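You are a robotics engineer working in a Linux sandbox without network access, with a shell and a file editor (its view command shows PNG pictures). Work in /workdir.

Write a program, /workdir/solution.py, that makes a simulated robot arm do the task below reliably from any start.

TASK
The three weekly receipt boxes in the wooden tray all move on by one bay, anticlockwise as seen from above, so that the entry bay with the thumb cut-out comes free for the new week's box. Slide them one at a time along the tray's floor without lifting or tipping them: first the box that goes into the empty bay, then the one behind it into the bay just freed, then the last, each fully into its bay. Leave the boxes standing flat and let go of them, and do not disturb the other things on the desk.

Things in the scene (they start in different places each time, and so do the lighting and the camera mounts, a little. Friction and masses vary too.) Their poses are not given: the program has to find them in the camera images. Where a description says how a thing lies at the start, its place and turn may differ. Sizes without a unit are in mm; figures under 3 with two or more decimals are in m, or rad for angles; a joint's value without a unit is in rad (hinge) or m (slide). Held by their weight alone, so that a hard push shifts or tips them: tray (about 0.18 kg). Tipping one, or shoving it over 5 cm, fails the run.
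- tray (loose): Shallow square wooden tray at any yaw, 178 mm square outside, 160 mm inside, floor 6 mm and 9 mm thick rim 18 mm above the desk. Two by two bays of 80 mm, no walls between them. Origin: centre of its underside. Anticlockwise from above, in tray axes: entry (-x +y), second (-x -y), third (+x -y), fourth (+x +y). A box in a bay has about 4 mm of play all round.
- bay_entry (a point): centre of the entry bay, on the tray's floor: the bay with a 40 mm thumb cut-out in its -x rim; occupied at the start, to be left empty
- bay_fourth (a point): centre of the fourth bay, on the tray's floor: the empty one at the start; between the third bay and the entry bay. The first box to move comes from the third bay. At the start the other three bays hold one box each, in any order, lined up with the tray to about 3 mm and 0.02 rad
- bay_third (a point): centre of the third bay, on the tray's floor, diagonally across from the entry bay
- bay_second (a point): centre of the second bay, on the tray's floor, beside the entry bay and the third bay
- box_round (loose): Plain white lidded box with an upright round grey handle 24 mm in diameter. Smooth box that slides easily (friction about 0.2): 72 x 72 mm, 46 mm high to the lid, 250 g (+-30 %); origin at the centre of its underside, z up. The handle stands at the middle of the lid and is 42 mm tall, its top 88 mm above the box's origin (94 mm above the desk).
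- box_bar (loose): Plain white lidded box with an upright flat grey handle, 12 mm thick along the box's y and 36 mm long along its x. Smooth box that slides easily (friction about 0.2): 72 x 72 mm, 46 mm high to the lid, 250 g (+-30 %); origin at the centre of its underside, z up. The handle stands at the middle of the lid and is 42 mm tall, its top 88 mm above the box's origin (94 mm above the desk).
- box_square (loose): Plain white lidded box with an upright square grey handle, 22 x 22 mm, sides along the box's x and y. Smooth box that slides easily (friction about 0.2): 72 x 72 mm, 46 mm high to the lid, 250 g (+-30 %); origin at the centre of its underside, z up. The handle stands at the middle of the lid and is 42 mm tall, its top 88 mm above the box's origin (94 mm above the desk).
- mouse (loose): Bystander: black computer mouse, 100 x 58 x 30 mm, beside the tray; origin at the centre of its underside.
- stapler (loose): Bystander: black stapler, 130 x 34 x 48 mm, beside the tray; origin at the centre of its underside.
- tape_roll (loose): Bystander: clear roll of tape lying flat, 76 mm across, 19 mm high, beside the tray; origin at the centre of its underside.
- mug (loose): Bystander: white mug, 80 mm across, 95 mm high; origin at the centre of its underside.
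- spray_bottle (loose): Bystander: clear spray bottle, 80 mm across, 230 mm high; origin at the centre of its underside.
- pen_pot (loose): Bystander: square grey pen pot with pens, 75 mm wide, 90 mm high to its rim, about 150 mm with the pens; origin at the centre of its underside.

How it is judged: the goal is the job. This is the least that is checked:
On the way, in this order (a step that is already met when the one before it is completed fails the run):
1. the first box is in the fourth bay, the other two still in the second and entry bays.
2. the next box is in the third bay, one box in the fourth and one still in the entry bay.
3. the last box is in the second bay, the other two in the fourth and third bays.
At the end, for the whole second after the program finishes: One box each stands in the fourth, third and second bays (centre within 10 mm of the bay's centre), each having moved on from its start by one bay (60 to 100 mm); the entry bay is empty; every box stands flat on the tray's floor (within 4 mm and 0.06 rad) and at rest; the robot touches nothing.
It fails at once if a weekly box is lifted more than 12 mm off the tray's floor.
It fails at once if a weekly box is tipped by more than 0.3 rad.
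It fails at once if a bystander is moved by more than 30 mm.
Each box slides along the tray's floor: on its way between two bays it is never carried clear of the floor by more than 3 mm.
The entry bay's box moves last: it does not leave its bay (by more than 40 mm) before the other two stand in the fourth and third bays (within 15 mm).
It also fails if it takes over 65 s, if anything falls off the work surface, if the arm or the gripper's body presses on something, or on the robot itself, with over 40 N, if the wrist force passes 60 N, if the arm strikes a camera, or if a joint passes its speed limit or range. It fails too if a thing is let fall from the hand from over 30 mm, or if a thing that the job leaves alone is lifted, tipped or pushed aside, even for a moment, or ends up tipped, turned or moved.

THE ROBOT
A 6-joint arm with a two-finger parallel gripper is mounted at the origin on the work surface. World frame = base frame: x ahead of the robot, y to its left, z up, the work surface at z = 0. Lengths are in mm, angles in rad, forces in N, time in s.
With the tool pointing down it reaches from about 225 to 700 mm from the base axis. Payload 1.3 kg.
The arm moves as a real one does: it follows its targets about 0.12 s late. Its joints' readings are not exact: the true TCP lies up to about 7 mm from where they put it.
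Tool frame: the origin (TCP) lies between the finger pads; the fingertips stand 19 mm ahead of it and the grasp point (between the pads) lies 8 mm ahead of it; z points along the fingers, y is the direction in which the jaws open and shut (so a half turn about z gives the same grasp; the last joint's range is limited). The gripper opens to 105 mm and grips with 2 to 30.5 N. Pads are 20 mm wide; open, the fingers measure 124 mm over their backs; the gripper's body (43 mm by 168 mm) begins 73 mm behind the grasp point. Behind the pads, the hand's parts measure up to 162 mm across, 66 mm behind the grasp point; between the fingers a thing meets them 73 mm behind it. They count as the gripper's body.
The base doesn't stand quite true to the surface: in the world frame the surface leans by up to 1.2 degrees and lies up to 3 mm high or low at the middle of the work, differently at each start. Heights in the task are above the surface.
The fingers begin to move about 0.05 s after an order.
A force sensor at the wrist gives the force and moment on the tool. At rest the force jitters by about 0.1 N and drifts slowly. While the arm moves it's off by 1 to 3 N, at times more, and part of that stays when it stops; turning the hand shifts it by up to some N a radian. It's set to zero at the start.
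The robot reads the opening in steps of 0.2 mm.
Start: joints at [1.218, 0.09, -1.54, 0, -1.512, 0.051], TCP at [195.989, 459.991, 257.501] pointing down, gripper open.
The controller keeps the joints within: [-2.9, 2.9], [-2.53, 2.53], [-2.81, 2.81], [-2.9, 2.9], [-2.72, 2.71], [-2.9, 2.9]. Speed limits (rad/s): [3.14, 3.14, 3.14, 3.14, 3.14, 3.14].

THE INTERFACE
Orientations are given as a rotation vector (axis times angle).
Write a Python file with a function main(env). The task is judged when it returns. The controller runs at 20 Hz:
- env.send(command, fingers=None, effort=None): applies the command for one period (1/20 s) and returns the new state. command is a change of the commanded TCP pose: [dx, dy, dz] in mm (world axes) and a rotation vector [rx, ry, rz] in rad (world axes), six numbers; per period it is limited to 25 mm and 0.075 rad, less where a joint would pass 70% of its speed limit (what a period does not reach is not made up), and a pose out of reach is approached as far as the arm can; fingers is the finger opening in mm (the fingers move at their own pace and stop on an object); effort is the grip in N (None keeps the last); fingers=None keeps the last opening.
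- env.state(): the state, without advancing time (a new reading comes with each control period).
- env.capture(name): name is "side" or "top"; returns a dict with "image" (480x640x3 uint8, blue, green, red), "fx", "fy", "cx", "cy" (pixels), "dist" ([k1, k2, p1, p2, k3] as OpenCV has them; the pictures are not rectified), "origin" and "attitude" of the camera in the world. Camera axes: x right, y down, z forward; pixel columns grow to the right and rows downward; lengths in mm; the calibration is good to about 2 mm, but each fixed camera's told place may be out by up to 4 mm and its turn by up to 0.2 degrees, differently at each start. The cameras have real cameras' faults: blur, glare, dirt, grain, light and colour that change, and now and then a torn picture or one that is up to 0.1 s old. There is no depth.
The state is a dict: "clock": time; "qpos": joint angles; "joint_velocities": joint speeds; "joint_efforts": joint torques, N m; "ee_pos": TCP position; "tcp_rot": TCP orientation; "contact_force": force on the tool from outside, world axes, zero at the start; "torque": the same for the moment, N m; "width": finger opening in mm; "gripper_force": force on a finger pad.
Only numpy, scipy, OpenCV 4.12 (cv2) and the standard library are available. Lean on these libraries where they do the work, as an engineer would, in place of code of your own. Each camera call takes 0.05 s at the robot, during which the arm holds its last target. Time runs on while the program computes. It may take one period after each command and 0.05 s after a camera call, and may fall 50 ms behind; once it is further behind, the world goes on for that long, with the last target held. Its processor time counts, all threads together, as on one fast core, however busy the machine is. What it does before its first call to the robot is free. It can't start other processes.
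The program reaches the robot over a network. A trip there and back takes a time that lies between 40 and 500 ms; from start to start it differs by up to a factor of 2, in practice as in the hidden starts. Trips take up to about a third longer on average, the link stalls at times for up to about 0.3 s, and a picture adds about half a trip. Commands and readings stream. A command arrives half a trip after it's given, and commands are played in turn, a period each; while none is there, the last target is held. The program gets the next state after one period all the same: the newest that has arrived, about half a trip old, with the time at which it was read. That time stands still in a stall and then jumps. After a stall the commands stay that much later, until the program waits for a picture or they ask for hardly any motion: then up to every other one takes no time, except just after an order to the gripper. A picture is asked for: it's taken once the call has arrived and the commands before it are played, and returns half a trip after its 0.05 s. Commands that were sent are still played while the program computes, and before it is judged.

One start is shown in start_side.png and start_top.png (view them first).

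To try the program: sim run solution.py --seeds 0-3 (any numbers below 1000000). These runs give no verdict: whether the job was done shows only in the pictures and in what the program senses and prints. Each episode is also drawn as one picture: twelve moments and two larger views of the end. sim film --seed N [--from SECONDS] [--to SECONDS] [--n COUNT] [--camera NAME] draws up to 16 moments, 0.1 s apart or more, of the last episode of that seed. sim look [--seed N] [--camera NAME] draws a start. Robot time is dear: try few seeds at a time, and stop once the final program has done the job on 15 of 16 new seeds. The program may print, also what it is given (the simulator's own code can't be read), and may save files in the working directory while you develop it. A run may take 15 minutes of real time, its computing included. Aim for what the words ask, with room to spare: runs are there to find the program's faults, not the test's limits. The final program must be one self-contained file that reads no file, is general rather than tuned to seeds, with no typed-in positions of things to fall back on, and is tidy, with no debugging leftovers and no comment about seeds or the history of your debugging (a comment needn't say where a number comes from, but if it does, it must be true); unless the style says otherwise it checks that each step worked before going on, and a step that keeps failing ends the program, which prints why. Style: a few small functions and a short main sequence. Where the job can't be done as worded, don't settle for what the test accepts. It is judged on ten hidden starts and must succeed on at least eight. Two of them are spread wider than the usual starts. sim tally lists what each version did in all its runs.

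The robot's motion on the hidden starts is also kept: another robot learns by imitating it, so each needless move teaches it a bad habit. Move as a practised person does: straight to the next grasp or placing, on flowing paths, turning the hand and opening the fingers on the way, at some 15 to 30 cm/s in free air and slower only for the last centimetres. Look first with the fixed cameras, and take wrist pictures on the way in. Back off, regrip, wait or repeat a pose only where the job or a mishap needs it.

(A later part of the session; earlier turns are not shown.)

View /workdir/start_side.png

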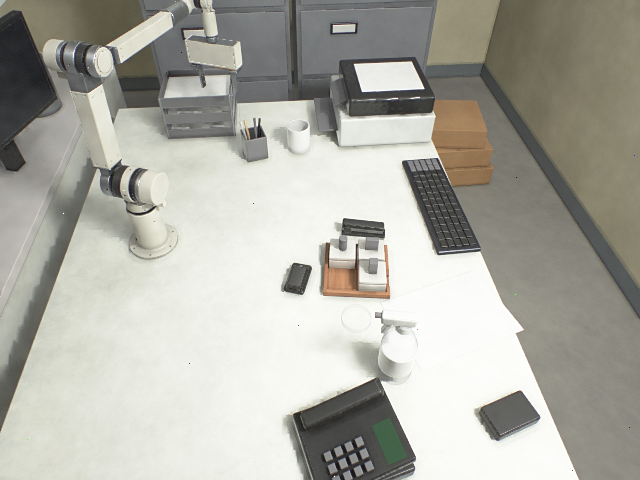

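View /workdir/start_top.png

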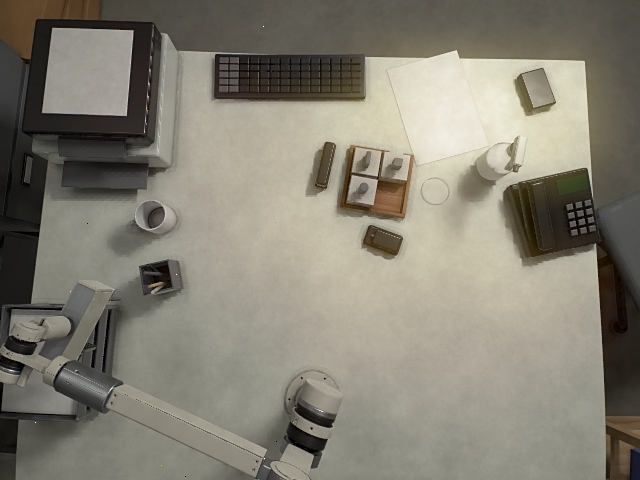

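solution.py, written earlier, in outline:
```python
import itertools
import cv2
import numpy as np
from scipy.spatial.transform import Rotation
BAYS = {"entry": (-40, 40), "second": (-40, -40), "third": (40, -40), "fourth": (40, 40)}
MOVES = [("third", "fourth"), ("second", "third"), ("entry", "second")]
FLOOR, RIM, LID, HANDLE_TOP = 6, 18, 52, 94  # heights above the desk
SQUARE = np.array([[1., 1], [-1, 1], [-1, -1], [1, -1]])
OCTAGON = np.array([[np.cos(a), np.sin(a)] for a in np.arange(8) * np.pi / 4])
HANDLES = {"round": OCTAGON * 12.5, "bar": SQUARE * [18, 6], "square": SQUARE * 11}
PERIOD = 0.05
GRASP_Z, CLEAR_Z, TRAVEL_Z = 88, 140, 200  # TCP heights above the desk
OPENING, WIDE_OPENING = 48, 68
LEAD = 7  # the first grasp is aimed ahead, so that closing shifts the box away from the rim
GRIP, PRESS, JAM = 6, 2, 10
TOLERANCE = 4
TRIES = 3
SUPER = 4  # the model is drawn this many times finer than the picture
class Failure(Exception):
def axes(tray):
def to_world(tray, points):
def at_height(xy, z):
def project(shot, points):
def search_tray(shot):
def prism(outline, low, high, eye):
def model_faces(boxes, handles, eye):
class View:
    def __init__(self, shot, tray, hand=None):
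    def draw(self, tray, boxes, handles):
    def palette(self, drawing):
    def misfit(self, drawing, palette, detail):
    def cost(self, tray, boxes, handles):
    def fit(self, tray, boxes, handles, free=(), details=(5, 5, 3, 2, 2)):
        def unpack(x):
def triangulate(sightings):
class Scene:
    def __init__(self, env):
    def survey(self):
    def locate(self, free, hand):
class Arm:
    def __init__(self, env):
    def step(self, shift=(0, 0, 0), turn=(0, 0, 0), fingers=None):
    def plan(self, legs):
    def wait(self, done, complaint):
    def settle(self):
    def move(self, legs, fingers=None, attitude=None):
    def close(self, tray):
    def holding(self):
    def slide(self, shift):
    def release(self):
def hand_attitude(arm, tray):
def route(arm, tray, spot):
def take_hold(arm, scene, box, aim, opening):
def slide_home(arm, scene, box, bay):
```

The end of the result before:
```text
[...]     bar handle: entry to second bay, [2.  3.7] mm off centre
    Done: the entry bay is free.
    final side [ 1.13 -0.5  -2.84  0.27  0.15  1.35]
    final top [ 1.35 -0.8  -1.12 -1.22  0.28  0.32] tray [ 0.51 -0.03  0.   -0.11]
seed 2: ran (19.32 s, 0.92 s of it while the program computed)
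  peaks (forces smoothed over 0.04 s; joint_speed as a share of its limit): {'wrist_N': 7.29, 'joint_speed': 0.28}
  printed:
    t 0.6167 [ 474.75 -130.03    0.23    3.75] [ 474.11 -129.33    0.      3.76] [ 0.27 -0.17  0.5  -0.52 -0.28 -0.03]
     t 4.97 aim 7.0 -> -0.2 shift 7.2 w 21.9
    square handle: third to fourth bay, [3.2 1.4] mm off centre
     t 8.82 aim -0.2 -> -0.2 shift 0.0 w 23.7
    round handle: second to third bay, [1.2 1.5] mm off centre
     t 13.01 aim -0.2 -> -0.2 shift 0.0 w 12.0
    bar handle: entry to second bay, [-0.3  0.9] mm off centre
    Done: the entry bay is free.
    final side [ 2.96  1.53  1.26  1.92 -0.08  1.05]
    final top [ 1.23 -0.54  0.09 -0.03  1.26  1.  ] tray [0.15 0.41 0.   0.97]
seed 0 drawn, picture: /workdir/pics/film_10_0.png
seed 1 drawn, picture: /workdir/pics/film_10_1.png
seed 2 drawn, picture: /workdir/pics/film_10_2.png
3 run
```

View /workdir/pics/film_10_1.png

```bash
cd /workdir; cat > pl.py <<'E'
import pickle,sys
from solution import *
np.set_printoptions(precision=1,suppress=True,linewidth=200)
log,shots,S=pickle.load(open(sys.argv[1],'rb'));A=axes(S['tray'])
for c,f,s in log:
  if float(sys.argv[2])<s['clock']<float(sys.argv[3]):
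    print('%.2f'%s['clock'],A.apply(c[:3],inverse=True),f if f is None else round(f),A.apply(s['ee_pos']-S['tray'][:3],inverse=True),A.apply(s['contact_force'],inverse=True),'%.1f %.2f v%.3f'%(s['width'],s['gripper_force'],abs(s['joint_velocities']).max()),(A.apply(s['torque'],inverse=True)*1000).round())
E
python3 pl.py data/r615*.pkl 2.4 10.5; sim tally
```

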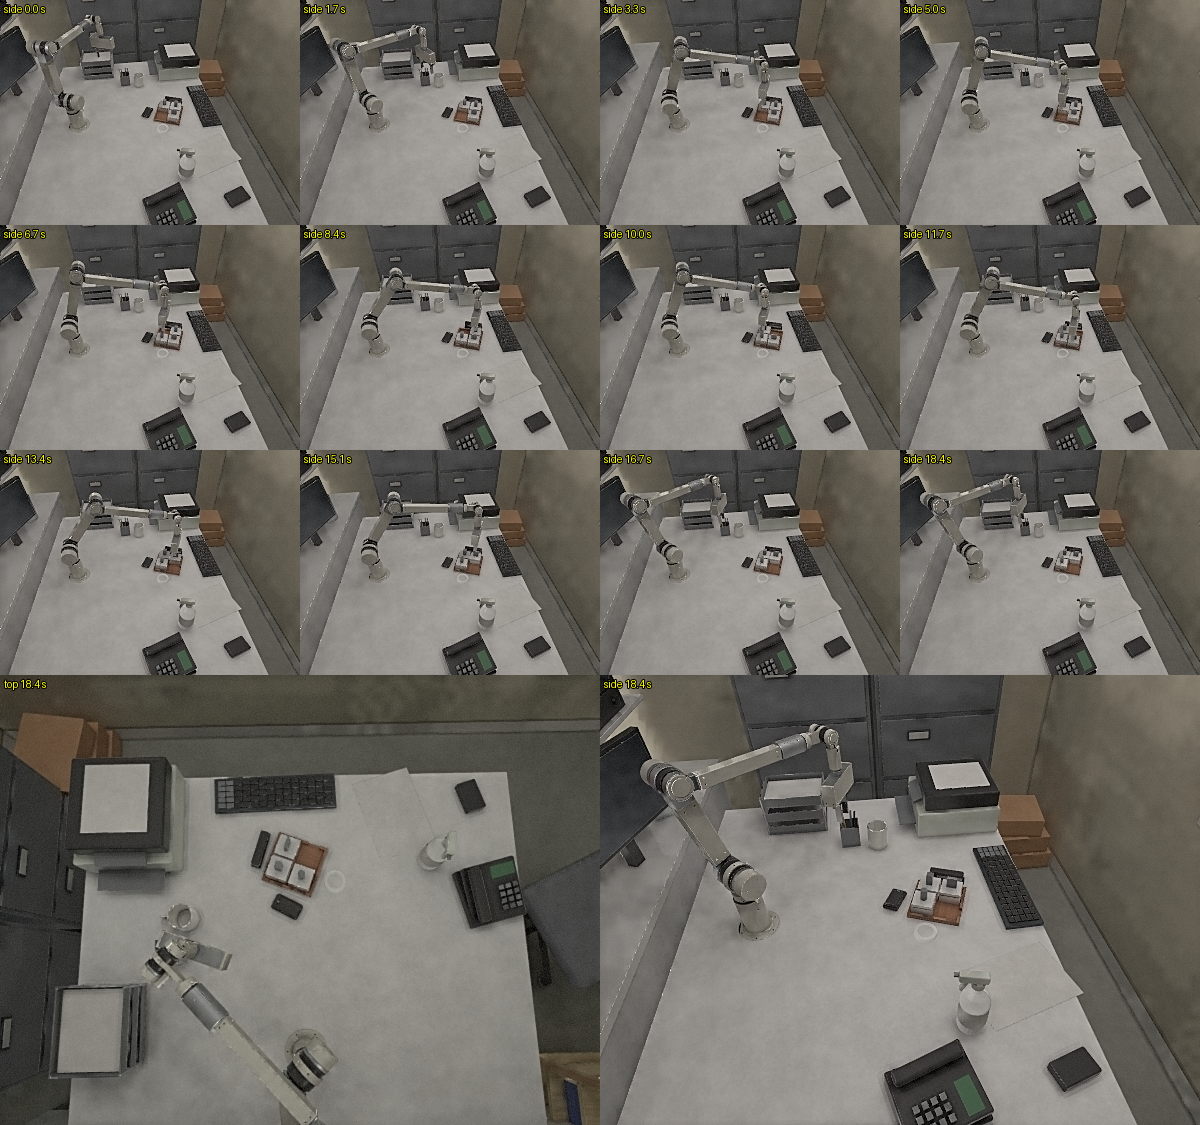

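```text
2.42 [-10.4   4.5  -4.1] 68 [162.5 -84.7 207.3] [0.4 0.9 0.9] 68.0 0.00 v0.480 [ 5. 11. -3.]
2.47 [-9.4  4.1 -5.1] 68 [150.  -79.4 205.3] [0.5 0.5 0.1] 68.0 0.00 v0.453 [ 5.  8. -4.]
2.52 [-8.7  3.8 -5.8] 68 [138.1 -74.3 202.8] [ 0.8 -0.   1.4] 68.0 0.00 v0.419 [ 1. 28. -9.]
2.57 [-8.5  3.7 -6. ] 68 [126.9 -69.6 199.4] [ 0.5 -0.1 -0.5] 68.0 0.00 v0.393 [17. 18. -9.]
2.62 [-8.4  3.6 -6.1] 68 [116.7 -65.2 195.1] [ 0.1 -0.4  1.3] 68.0 0.00 v0.387 [ 4. 15. -6.]
2.67 [-8.4  3.6 -6.1] 68 [107.3 -61.1 190. ] [ 0.9 -0.   1.2] 68.0 0.00 v0.383 [ 2.  1. -2.]
2.72 [-8.4  3.6 -6.1] 68 [ 98.6 -57.3 184.3] [0.5 0.6 0.3] 68.0 0.00 v0.381 [11. -7. -2.]
2.77 [-8.1  3.5 -6.2] 68 [ 90.1 -53.5 178.3] [1.7 0.1 0.6] 68.0 0.00 v0.389 [ 5. -1. -3.]
2.82 [-7.2  3.1 -6.4] 68 [ 81.8 -49.9 172.2] [1.4 0.5 0.7] 68.0 0.00 v0.394 [ -5. -14.  -1.]
2.87 [-5.6  2.4 -6.7] 68 [ 73.4 -46.3 166.1] [ 1.1 -0.6  0. ] 68.0 0.00 v0.400 [ 3. 13. -2.]
2.92 [-3.5  1.5 -7.2] 68 [ 63.9 -42.2 159. ] [1.3 0.3 0.3] 68.0 0.00 v0.395 [-2.  6. -4.]
2.97 [-1.7  0.7 -7.6] 68 [ 57.5 -39.5 153.7] [1.4 0.2 0.3] 68.0 0.00 v0.373 [ 4. 19. -0.]
3.02 [-0.5  0.2 -7.6] 68 [ 50.9 -36.7 147.2] [0.3 0.2 0.1] 68.0 0.00 v0.332 [13. 46.  1.]
3.07 [-0.1  0.  -7.2] 68 [ 45.9 -34.5 140.3] [1.1 0.5 0.1] 68.0 0.00 v0.279 [20. 30. -7.]
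3.12 [ 0.   0.  -6.3] 68 [ 42.5 -33.2 132.9] [ 0.2  0.3 -0.2] 68.0 0.00 v0.260 [39. 12.  1.]
3.17 [ 0.   0.  -5.3] 68 [ 39.7 -33.2 126.4] [0.8 0.2 0.4] 68.0 0.00 v0.281 [  3.  31. -10.]
3.22 [ 0.   0.  -4.2] 68 [ 38.3 -33.6 119.9] [ 0.6 -0.5 -0.1] 68.0 0.00 v0.265 [-4. 24. -4.]
3.27 [ 0.   0.  -3.1] 68 [ 38.  -33.6 113. ] [ 1.2 -0.1 -0.2] 68.0 0.00 v0.242 [  6.   4. -20.]
3.32 [ 0.   0.  -2.1] 68 [ 38.2 -33.5 106.4] [ 1.3 -0.1 -0.3] 68.0 0.00 v0.205 [-2.  0. -7.]
3.37 [ 0.   0.  -1.1] 68 [ 38.5 -33.3 100.8] [ 1.5 -0.1 -0.4] 68.0 0.00 v0.167 [-11.  -2.   5.]
3.42 [ 0.   0.  -0.4] 68 [ 38.8 -33.1  96.4] [ 0.6 -0.5  0. ] 68.0 0.00 v0.126 [ 1. -3. -0.]
3.47 [ 0.   0.  -0.1] 68 [ 38.9 -33.   93.3] [ 0.9 -0.  -0.1] 68.0 0.00 v0.088 [ 8.  4. -6.]
3.52 [0. 0. 0.] None [ 38.9 -33.   91.3] [ 1.3 -0.3 -0.4] 68.0 0.00 v0.056 [ 3. -9.  6.]
3.57 [0. 0. 0.] None [ 38.8 -33.   90.3] [ 1.  -0.2 -0.6] 68.0 0.00 v0.030 [ 4. -5.  6.]
3.62 [0. 0. 0.] None [ 38.7 -33.1  89.9] [ 0.7 -0.4 -0.4] 68.0 0.00 v0.015 [-6. -5. 12.]
3.67 [0. 0. 0.] 65 [ 38.6 -33.1  89.9] [ 0.9 -0.3 -0.2] 68.0 0.00 v0.007 [-4. -0.  4.]
3.72 [0. 0. 0.] 62 [ 38.6 -33.1  89.9] [ 0.9 -0.2 -0.3] 68.0 0.00 v0.004 [ -6. -16.  -4.]
3.77 [0. 0. 0.] 59 [ 38.6 -33.2  89.9] [ 1.  -0.4 -0.5] 67.0 0.00 v0.001 [ -2. -19.   1.]
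3.82 [0. 0. 0.] 56 [ 38.6 -33.2  89.9] [ 0.8 -0.4 -0.5] 64.5 0.00 v0.003 [-5. -7.  8.]
3.87 [0. 0. 0.] 53 [ 38.6 -33.2  89.9] [ 1.  -0.4 -0.4] 61.8 0.00 v0.002 [ 4. -3.  5.]
3.92 [0. 0. 0.] 50 [ 38.6 -33.1  89.9] [ 1.  -0.5 -0.3] 58.8 0.00 v0.002 [-14.   4.  -3.]
3.98 [0. 0. 0.] 47 [ 38.7 -33.1  89.7] [ 1.2 -0.3 -0.3] 55.5 0.00 v0.004 [ -8. -10.  -8.]
4.02 [0. 0. 0.] 44 [ 38.7 -33.   89.6] [ 1.2 -0.2 -0.3] 52.8 0.00 v0.003 [-7. -6.  7.]
4.07 [0. 0. 0.] 41 [ 38.8 -33.   89.6] [ 1.1 -0.5 -0.3] 49.8 0.00 v0.003 [ 2. -7. 10.]
4.12 [0. 0. 0.] 38 [ 38.7 -32.9  89.5] [ 1.1 -0.1 -0.3] 46.3 0.00 v0.006 [ -4. -10.   2.]
4.17 [0. 0. 0.] 35 [ 38.8 -32.9  89.3] [ 1.5 -1.5 -0. ] 43.8 0.89 v0.014 [-305.  -32.   14.]
4.22 [0. 0. 0.] 32 [ 38.7 -32.9  89.3] [ 1.2 -0.6  0.2] 40.8 0.26 v0.005 [-102.  -17.   -2.]
4.27 [0. 0. 0.] 29 [ 38.7 -32.9  89.3] [ 1.3 -0.7  0.2] 37.8 0.23 v0.007 [-97. -17.  -3.]
4.32 [0. 0. 0.] 26 [ 38.7 -32.9  89.3] [ 1.3 -0.8  0.1] 34.9 0.22 v0.008 [-99. -34.  -3.]
4.38 [0. 0. 0.] 23 [ 38.7 -32.8  89.3] [ 1.5 -0.4  0.1] 31.4 0.28 v0.006 [-98. -21. -10.]
4.42 [0. 0. 0.] 20 [ 38.7 -32.8  89.3] [ 1.4  0.  -0. ] 28.4 0.27 v0.008 [-71. -24.  -6.]
4.47 [0. 0. 0.] 17 [ 38.7 -32.8  89.3] [ 1.5 -0.3 -0.3] 25.9 0.16 v0.009 [-65. -30. -12.]
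4.52 [0. 0. 0.] 14 [ 38.7 -32.7  89.3] [ 1.5 -0.4  0.5] 23.7 6.02 v0.008 [-157.  -60.   -3.]
4.57 [0. 0. 0.] 0 [ 38.6 -32.7  89.3] [ 1.3  0.2 -0.3] 23.7 6.00 v0.002 [ 11. -19.  -4.]
4.62 [ 0.   0.2 -0.1] None [ 38.6 -32.7  89.3] [ 1.3  0.3 -0.2] 23.7 6.00 v0.003 [  2. -16.  -4.]
4.67 [ 0.   1.  -0.1] None [ 38.6 -32.7  89.3] [ 1.3  0.3 -0.2] 23.7 6.00 v0.002 [ 12. -25. -13.]
4.72 [ 0.   2.2 -0.1] None [ 38.6 -32.7  89.3] [ 1.4  0.2 -0.2] 23.7 6.00 v0.001 [  5. -23. -14.]
4.78 [ 0.1  3.7 -0.1] None [ 38.6 -32.7  89.3] [ 1.4 -0.9  1. ] 23.7 6.00 v0.005 [-161.  -29.   -9.]
4.82 [ 0.1  5.  -0. ] None [ 38.5 -32.4  89.2] [ 1.7 -1.6  3.6] 23.7 6.00 v0.021 [-257. -106.   -3.]
4.87 [0.1 5.8 0.1] None [ 38.1 -31.5  89.2] [ 1.6 -2.7  7.4] 23.7 6.00 v0.069 [-409. -123.   -5.]
4.92 [0.1 6.  0.2] None [ 37.7 -29.3  89.2] [ 1.3 -2.7  6.4] 23.7 6.00 v0.105 [-414.   -6.    8.]
4.97 [0.1 6.  0.1] None [ 37.5 -25.6  89.2] [ 0.7 -2.   6.9] 23.7 6.00 v0.155 [-401.   33.   -1.]
5.02 [0.1 6.  0.2] None [ 37.5 -20.6  89.2] [ 0.7 -2.5  7.6] 23.7 6.00 v0.189 [-387.   47.   10.]
5.07 [0.1 6.  0.2] None [ 37.6 -14.9  89.3] [ 1.  -2.   6.7] 23.7 6.00 v0.203 [-366.   35.   17.]
5.12 [0.1 5.9 0.1] None [37.7 -8.9 89.3] [ 0.8 -2.4  6.7] 23.7 6.00 v0.202 [-365.   48.   11.]
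5.17 [0.1 5.5 0.1] None [37.8 -1.8 89.4] [ 0.9 -1.7  6.3] 23.7 6.00 v0.199 [-340.   43.    0.]
5.22 [0.1 4.7 0.1] None [38.   3.3 89.4] [ 0.9 -2.7  6. ] 23.7 6.00 v0.195 [-344.   47.   17.]
5.27 [0.1 3.8 0.1] None [38.1  9.3 89.5] [ 0.7 -2.3  5.4] 23.7 6.00 v0.186 [-337.   57.    7.]
5.33 [0.  2.8 0.1] None [38.3 16.  89.5] [ 1.3 -1.7  6.1] 23.7 6.00 v0.169 [-321.   57.    8.]
5.37 [0.  1.9 0.1] None [38.4 20.3 89.6] [ 0.9 -1.7  5.8] 23.7 6.00 v0.151 [-300.   54.    8.]
5.42 [0.  1.2 0.1] None [38.5 24.8 89.6] [ 0.6 -1.4  5. ] 23.7 6.00 v0.126 [-289.   53.    6.]
5.47 [0.  0.6 0.1] None [38.7 28.4 89.6] [ 0.9 -1.6  5.3] 23.7 6.00 v0.097 [-280.   63.   15.]
5.53 [0.  0.2 0.1] None [38.8 31.5 89.6] [ 0.5 -1.8  5.4] 23.7 6.00 v0.067 [-276.   64.    8.]
5.57 [0.  0.  0.1] None [38.9 33.  89.7] [ 0.3 -2.   5.2] 23.7 6.00 v0.045 [-271.   63.    0.]
5.62 [0. 0. 0.] None [38.9 34.1 89.7] [ 1.1 -1.6  4.6] 23.7 6.00 v0.035 [-262.   81.   -4.]
5.67 [0. 0. 0.] None [39.1 34.8 89.7] [ 0.5 -1.6  4.1] 23.7 6.00 v0.022 [-231.  145.   -0.]
5.72 [0. 0. 0.] None [39.3 35.2 89.7] [ 0.3 -1.2  3.7] 23.7 6.00 v0.019 [-203.  168.    3.]
5.92 [0. 0. 0.] 48 [40.  35.9 89.7] [ 0.3 -0.6  2.4] 23.7 6.00 v0.008 [-125.  176.   -5.]
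5.97 [0. 0. 0.] None [40.2 36.  89.7] [ 0.6 -0.6  2.1] 23.7 6.00 v0.008 [-106.  163.   -6.]
6.02 [0. 0. 0.] None [40.8 36.3 89.1] [ 1.3 -0.2 -0.3] 28.6 0.00 v0.030 [  1. -14. -17.]
6.07 [0.  0.  0.3] None [41.2 36.5 88.6] [ 0.7 -0.1  0. ] 37.8 0.00 v0.016 [-2. -7.  5.]
6.12 [0.  0.  1.4] None [41.4 36.6 88.4] [ 0.9 -0.2 -0.1] 45.1 0.00 v0.002 [ 0.  7. -1.]
6.17 [0.  0.  3.2] None [41.4 36.6 88.5] [ 1.1 -0.  -0.2] 47.1 0.00 v0.011 [ 1. -3. -2.]
6.22 [0.  0.  5.3] None [41.6 36.7 89. ] [ 1.1 -0.3  0.1] 47.6 0.00 v0.045 [-5. 20.  3.]
6.28 [0.  0.  7.1] None [42.3 37.  90.2] [ 1.  -0.1 -0.3] 47.8 0.00 v0.092 [-17.  -5.  -3.]
6.32 [-0.  -0.   8.2] None [43.  37.3 91.9] [ 1.5 -0.1 -1.1] 48.1 0.00 v0.150 [ -3. -21.   3.]
6.37 [-0.4 -0.4  8.1] None [43.3 37.5 96. ] [ 1.3  0.2 -1.5] 48.1 0.00 v0.217 [  5. -12. -12.]
6.42 [-1.4 -1.4  7. ] None [ 42.9  37.3 102.7] [ 1.2 -0.4 -0.5] 48.1 0.00 v0.271 [ -1. -18.  -5.]
6.47 [-3.1 -3.1  5.1] None [ 42.   36.9 111.1] [ 0.9  0.2 -0.9] 48.1 0.00 v0.304 [  8. -15. -13.]
6.52 [-5. -5.  3.] None [ 40.5  36.2 120. ] [1.3 0.4 0.1] 48.1 0.00 v0.302 [-4. -4. -5.]
6.57 [-6.6 -6.6  1.3] None [ 38.3  35.2 128.1] [1.7 0.2 0.3] 48.1 0.00 v0.341 [ 31. -32.  -8.]
6.62 [-7.5 -7.5  0.3] 48 [ 35.   32.9 135.9] [1.7 0.2 0.2] 48.1 0.00 v0.450 [ 32. -41.  -2.]
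6.67 [-7.8 -7.8  0. ] 48 [ 30.   28.8 142.3] [1.7 1.1 1.3] 48.1 0.00 v0.579 [ 39. -23.  -5.]
6.72 [-7.8 -7.8  0. ] 48 [ 23.8  23.  146. ] [1.4 1.7 0.7] 48.1 0.00 v0.679 [ 20. -23.  -9.]
6.78 [-7.8 -7.8  0. ] 48 [ 15.7  15.  147.7] [ 1.8 -0.1 -0.1] 48.1 0.00 v0.755 [ 23. -17.  -6.]
6.82 [-7.8 -7.8  0. ] 48 [  9.6   8.9 148. ] [ 1.5 -0.1 -1.3] 48.1 0.00 v0.794 [  5. -11.   0.]
6.87 [-7.5 -7.6 -0.2] 48 [  2.1   1.2 147.9] [ 0.8 -0.6 -0.1] 48.1 0.00 v0.829 [-0. -6. -4.]
6.92 [-6.8 -6.8 -1. ] 48 [ -5.6  -6.5 147.8] [ 2.  -0.1 -0.3] 48.1 0.00 v0.860 [-11.  -1.  -2.]
6.97 [-5.3 -5.3 -2.5] 48 [-13.3 -14.2 147.7] [ 1.8 -0.2  0.4] 48.1 0.00 v0.878 [ 9. -5. -5.]
7.03 [-3.4 -3.5 -4.4] 48 [-22.1 -23.  147.4] [ 1.1 -0.   0.3] 48.1 0.00 v0.836 [-4. 20. -7.]
7.07 [-1.7 -1.7 -6.2] 48 [-28.  -28.8 146.7] [0.5 0.4 0.5] 48.1 0.00 v0.739 [-12.  18. -22.]
7.12 [-0.6 -0.6 -7.2] 48 [-33.9 -34.7 144.6] [ 1.6 -1.   1. ] 48.1 0.00 v0.548 [-23.  21.  -7.]
7.17 [-0.1 -0.1 -7.2] 48 [-38.  -38.9 140.7] [ 0.9 -1.   0.1] 48.1 0.00 v0.357 [-44.  35.  -3.]
7.22 [ 0.   0.  -6.4] 48 [-40.2 -41.3 135.1] [ 0.6 -0.6  0.2] 48.1 0.00 v0.253 [-20.  29.  -2.]
7.27 [ 0.   0.  -5.4] 48 [-41.3 -42.7 128. ] [ 0.9  0.8 -0.7] 48.1 0.00 v0.207 [ 12. -17.  -9.]
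7.32 [ 0.   0.  -4.3] 48 [-42.4 -43.9 121.3] [0.8 0.5 0.5] 48.1 0.00 v0.232 [-18.  11. -20.]
7.37 [ 0.   0.  -3.2] 48 [-42.5 -44.4 114.4] [1.1 0.3 0.7] 48.1 0.00 v0.215 [-7. 17. -9.]
7.42 [ 0.   0.  -2.2] 48 [-42.1 -44.5 107.6] [ 1.3  0.2 -0.4] 48.1 0.00 v0.186 [ -4. -14.  -3.]
7.47 [ 0.   0.  -1.2] 48 [-41.4 -44.5 100.8] [0.9 0.1 0.3] 48.1 0.00 v0.142 [ 6. -7.  1.]
7.52 [ 0.   0.  -0.5] 48 [-41.  -44.6  97. ] [1.3 0.2 0.2] 48.1 0.00 v0.114 [ -9.   2. -14.]
7.57 [ 0.   0.  -0.1] 48 [-40.7 -44.7  93.8] [ 1.2  0.2 -0.3] 48.1 0.00 v0.079 [ -4. -10.   4.]
7.62 [0. 0. 0.] None [-40.6 -44.8  91.7] [ 1.3 -0.  -0.6] 48.1 0.00 v0.043 [ -2. -13.  -8.]
7.67 [0. 0. 0.] None [-40.6 -44.9  90.7] [ 0.6  0.3 -0.2] 48.1 0.00 v0.028 [ 5. -5.  1.]
7.72 [0. 0. 0.] None [-40.6 -45.   90.3] [ 0.7 -0.1  0.3] 48.1 0.00 v0.010 [6. 1. 4.]
7.77 [0. 0. 0.] 45 [-40.6 -45.1  90.2] [ 0.6 -0.1  0.5] 48.1 0.00 v0.004 [ 5. 18. -4.]
7.82 [0. 0. 0.] 42 [-40.6 -45.2  90.1] [ 0.7 -0.   0.6] 48.1 0.00 v0.001 [-0.  5.  3.]
7.87 [0. 0. 0.] 39 [-40.6 -45.2  90.1] [ 0.7 -0.   0.4] 46.3 0.00 v0.002 [  5.   9. -15.]
7.92 [0. 0. 0.] 36 [-40.6 -45.3  90. ] [0.8 0.1 0.3] 43.8 0.00 v0.002 [-7.  4. -6.]
7.97 [0. 0. 0.] 33 [-40.6 -45.3  89.9] [0.4 0.  0.4] 40.6 0.00 v0.003 [-1. -4.  2.]
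8.02 [0. 0. 0.] 30 [-40.5 -45.2  89.8] [ 0.6 -0.   0.5] 38.1 0.00 v0.006 [12. 14. -1.]
8.07 [0. 0. 0.] 27 [-40.4 -45.2  89.6] [ 1.  -0.1  0.4] 35.1 0.00 v0.004 [-1.  9. -3.]
8.12 [0. 0. 0.] 24 [-40.4 -45.1  89.5] [0.9 0.  0.6] 32.1 0.00 v0.002 [ 5.  1. -0.]
8.17 [0. 0. 0.] 21 [-40.3 -45.1  89.4] [ 0.7 -0.1  0.5] 29.1 0.00 v0.003 [  1.   6. -16.]
8.22 [0. 0. 0.] 18 [-40.3 -45.1  89.3] [ 0.8 -0.   0.6] 25.9 0.00 v0.004 [ -2.   1. -10.]
8.27 [0. 0. 0.] 15 [-40.3 -45.1  89.3] [ 0.8 -0.1  0.3] 23.2 0.00 v0.003 [ 6.  5. -3.]
8.32 [0. 0. 0.] 12 [-40.3 -45.2  89.3] [0.9 0.1 0.5] 21.9 6.00 v0.007 [31. 15. -5.]
8.38 [0. 0. 0.] 0 [-40.3 -45.2  89.3] [0.8 0.2 0.6] 21.9 6.00 v0.003 [29. -1.  6.]
8.42 [ 0.2  0.  -0.1] None [-40.3 -45.2  89.3] [0.7 0.2 0.7] 21.9 6.00 v0.003 [45.  8. -1.]
8.47 [ 1.   0.  -0.1] None [-40.3 -45.2  89.3] [0.7 0.2 0.6] 21.9 6.00 v0.001 [42.  4. -2.]
8.53 [ 2.2  0.  -0.1] None [-40.3 -45.2  89.3] [0.9 0.1 1.5] 21.9 6.00 v0.006 [42. -7. -4.]
8.57 [ 3.7  0.  -0. ] None [-40.3 -45.2  89.3] [1.  1.1 4.9] 21.9 6.00 v0.009 [186. -20.  -1.]
8.62 [5.  0.1 0.1] None [-40.3 -45.2  89.3] [-1.5  1.5  7.4] 21.9 6.00 v0.091 [353. 303.  37.]
8.67 [5.8 0.1 0.1] None [-39.5 -45.3  89.3] [-1.8  0.1  6.7] 21.9 6.00 v0.190 [107. 411.   1.]
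8.72 [6.  0.1 0.1] None [-36.7 -45.4  89.3] [-1.7 -0.1  6.6] 21.9 6.00 v0.312 [101. 385.  12.]
8.77 [6.  0.1 0.1] None [-32.4 -45.5  89.4] [-2.2 -0.5  6.8] 21.9 6.00 v0.402 [ 87. 355.  25.]
8.82 [6.  0.1 0.1] None [-27.1 -45.6  89.5] [-1.8  0.5  6.8] 21.9 6.00 v0.457 [ 84. 355.  11.]
8.87 [6.  0.1 0.1] None [-21.2 -45.6  89.6] [-1.1  0.4  6.7] 21.9 6.00 v0.474 [ 80. 331.   5.]
8.92 [6.  0.1 0.1] None [-15.2 -45.6  89.6] [-0.5 -0.1  6.1] 21.9 6.00 v0.473 [ 68. 341.  11.]
8.97 [6.  0.1 0.1] None [ -9.2 -45.5  89.7] [-1.3  0.3  6.2] 21.9 6.00 v0.468 [ 61. 339.   4.]
9.02 [5.8 0.1 0.1] None [ -3.1 -45.5  89.8] [-1.4  0.8  5.8] 21.9 6.00 v0.461 [ 53. 342.   8.]
9.07 [5.3 0.1 0.1] None [  2.9 -45.5  89.9] [-1.5  0.2  6.2] 21.9 6.00 v0.451 [ 46. 344.   1.]
9.12 [4.5 0.  0.1] None [  8.9 -45.4  90. ] [-1.1  0.3  6.5] 21.9 6.00 v0.437 [ 59. 339.  -5.]
9.17 [3.6 0.  0.1] None [ 14.7 -45.4  90.1] [-1.1  0.   6. ] 21.9 6.00 v0.409 [ 48. 320.   9.]
9.22 [2.8 0.  0.1] None [ 20.1 -45.3  90.1] [-1.1 -0.1  6.4] 21.9 6.00 v0.365 [ 38. 314.   1.]
9.28 [2.  0.  0.1] None [ 25.7 -45.3  90.2] [-0.5 -0.3  5.5] 21.9 6.00 v0.298 [ 31. 304.   6.]
9.32 [1.3 0.  0.1] None [ 29.  -45.2  90.3] [-0.8 -0.1  5.7] 21.9 6.00 v0.250 [ 14. 317.   0.]
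9.37 [0.7 0.  0.1] None [ 32.2 -45.2  90.3] [-1.   0.5  5.5] 21.9 6.00 v0.194 [ 11. 304.  -9.]
9.42 [0.3 0.  0.1] None [ 34.6 -45.1  90.3] [-0.7 -0.   5.1] 21.9 6.00 v0.138 [  0. 306.   7.]
9.47 [0.1 0.  0.1] None [ 36.3 -45.1  90.4] [-1.  -0.   5.1] 21.9 6.00 v0.093 [ -7. 303.  -4.]
9.53 [0. 0. 0.] None [ 37.5 -45.1  90.4] [-0.7 -0.   5.1] 21.9 6.00 v0.048 [-13. 310.  -3.]
9.57 [0. 0. 0.] None [ 37.9 -45.1  90.4] [-1.  -0.1  5.2] 21.9 6.00 v0.026 [-12. 319.   1.]
9.62 [0. 0. 0.] None [ 38.1 -45.   90.4] [-0.8 -0.3  5.3] 21.9 6.00 v0.009 [-17. 331.  -4.]
9.84 [0. 0. 0.] 48 [ 38.2 -45.   90.4] [-0.9 -0.3  5.4] 21.9 6.00 v0.002 [-32. 319.   7.]
9.89 [0. 0. 0.] None [ 38.2 -45.   90.4] [-1.1 -0.3  5.4] 21.9 6.00 v0.002 [-20. 331.   9.]
9.94 [0. 0. 0.] None [ 39.4 -44.5  89. ] [ 1.2  0.3 -0.4] 26.9 0.00 v0.054 [  2. -25. -13.]
9.99 [0.  0.  0.3] None [ 40.4 -44.1  87.9] [ 1.3  0.2 -0.9] 36.1 0.00 v0.037 [ 16. -23.  -8.]
10.04 [0.  0.  1.4] None [ 40.8 -43.9  87.4] [0.6 0.1 0.1] 43.8 0.00 v0.010 [ -3.   1. -11.]
10.09 [0.  0.  3.2] None [ 40.9 -43.9  87.4] [ 0.7 -0.1 -0.1] 46.6 0.00 v0.008 [11.  7. -3.]
10.14 [0.  0.  5.3] None [ 41.  -43.9  87.9] [0.3 0.  0.3] 47.6 0.00 v0.037 [-0. 10.  3.]
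10.19 [0.  0.  7.1] None [ 41.5 -43.6  89.1] [ 0.5 -0.6  0.1] 47.8 0.00 v0.085 [-1.  3. -9.]
10.24 [-0.   0.   8.2] None [ 42.4 -43.   91.2] [ 1.1  0.1 -0.4] 48.1 0.00 v0.152 [  4. -15.  -2.]
10.29 [-0.4  0.4  8.1] None [ 42.9 -42.7  95.3] [ 0.2  0.1 -0.8] 48.1 0.00 v0.214 [ -3. -14.  -6.]
10.34 [-1.4  1.4  7. ] None [ 42.7 -42.8 102.1] [ 0.2  0.4 -0.5] 48.1 0.00 v0.268 [ 2. -0.  5.]
10.39 [-3.1  3.1  5.1] None [ 41.9 -43.3 110.6] [ 0.7  0.2 -0.4] 48.1 0.00 v0.293 [-1.  5. -3.]
10.44 [-5.  5.  3.] None [ 40.9 -43.9 119.7] [1.  0.  0.9] 48.1 0.00 v0.288 [ -8. -13.  -0.]
10.49 [-6.6  6.6  1.3] None [ 39.3 -43.8 128. ] [ 0.8 -0.5  0.2] 48.1 0.00 v0.257 [-46. -25.  -1.]
version 1, grab.py: 6 runs, on seeds 0-5; peak wrist force 0 N, highest fall 0 mm, largest shift of a thing to be left alone 0 mm
version 2, exp1.py: 1 runs, on seeds 4; peak wrist force 4 N, highest fall 0 mm, largest shift of a thing to be left alone 0 mm
version 3, dev.py: 3 runs, on seeds 0-2; peak wrist force 8 N, highest fall 0 mm, largest shift of a thing to be left alone 0 mm
The program as it stands hasn't run.
```

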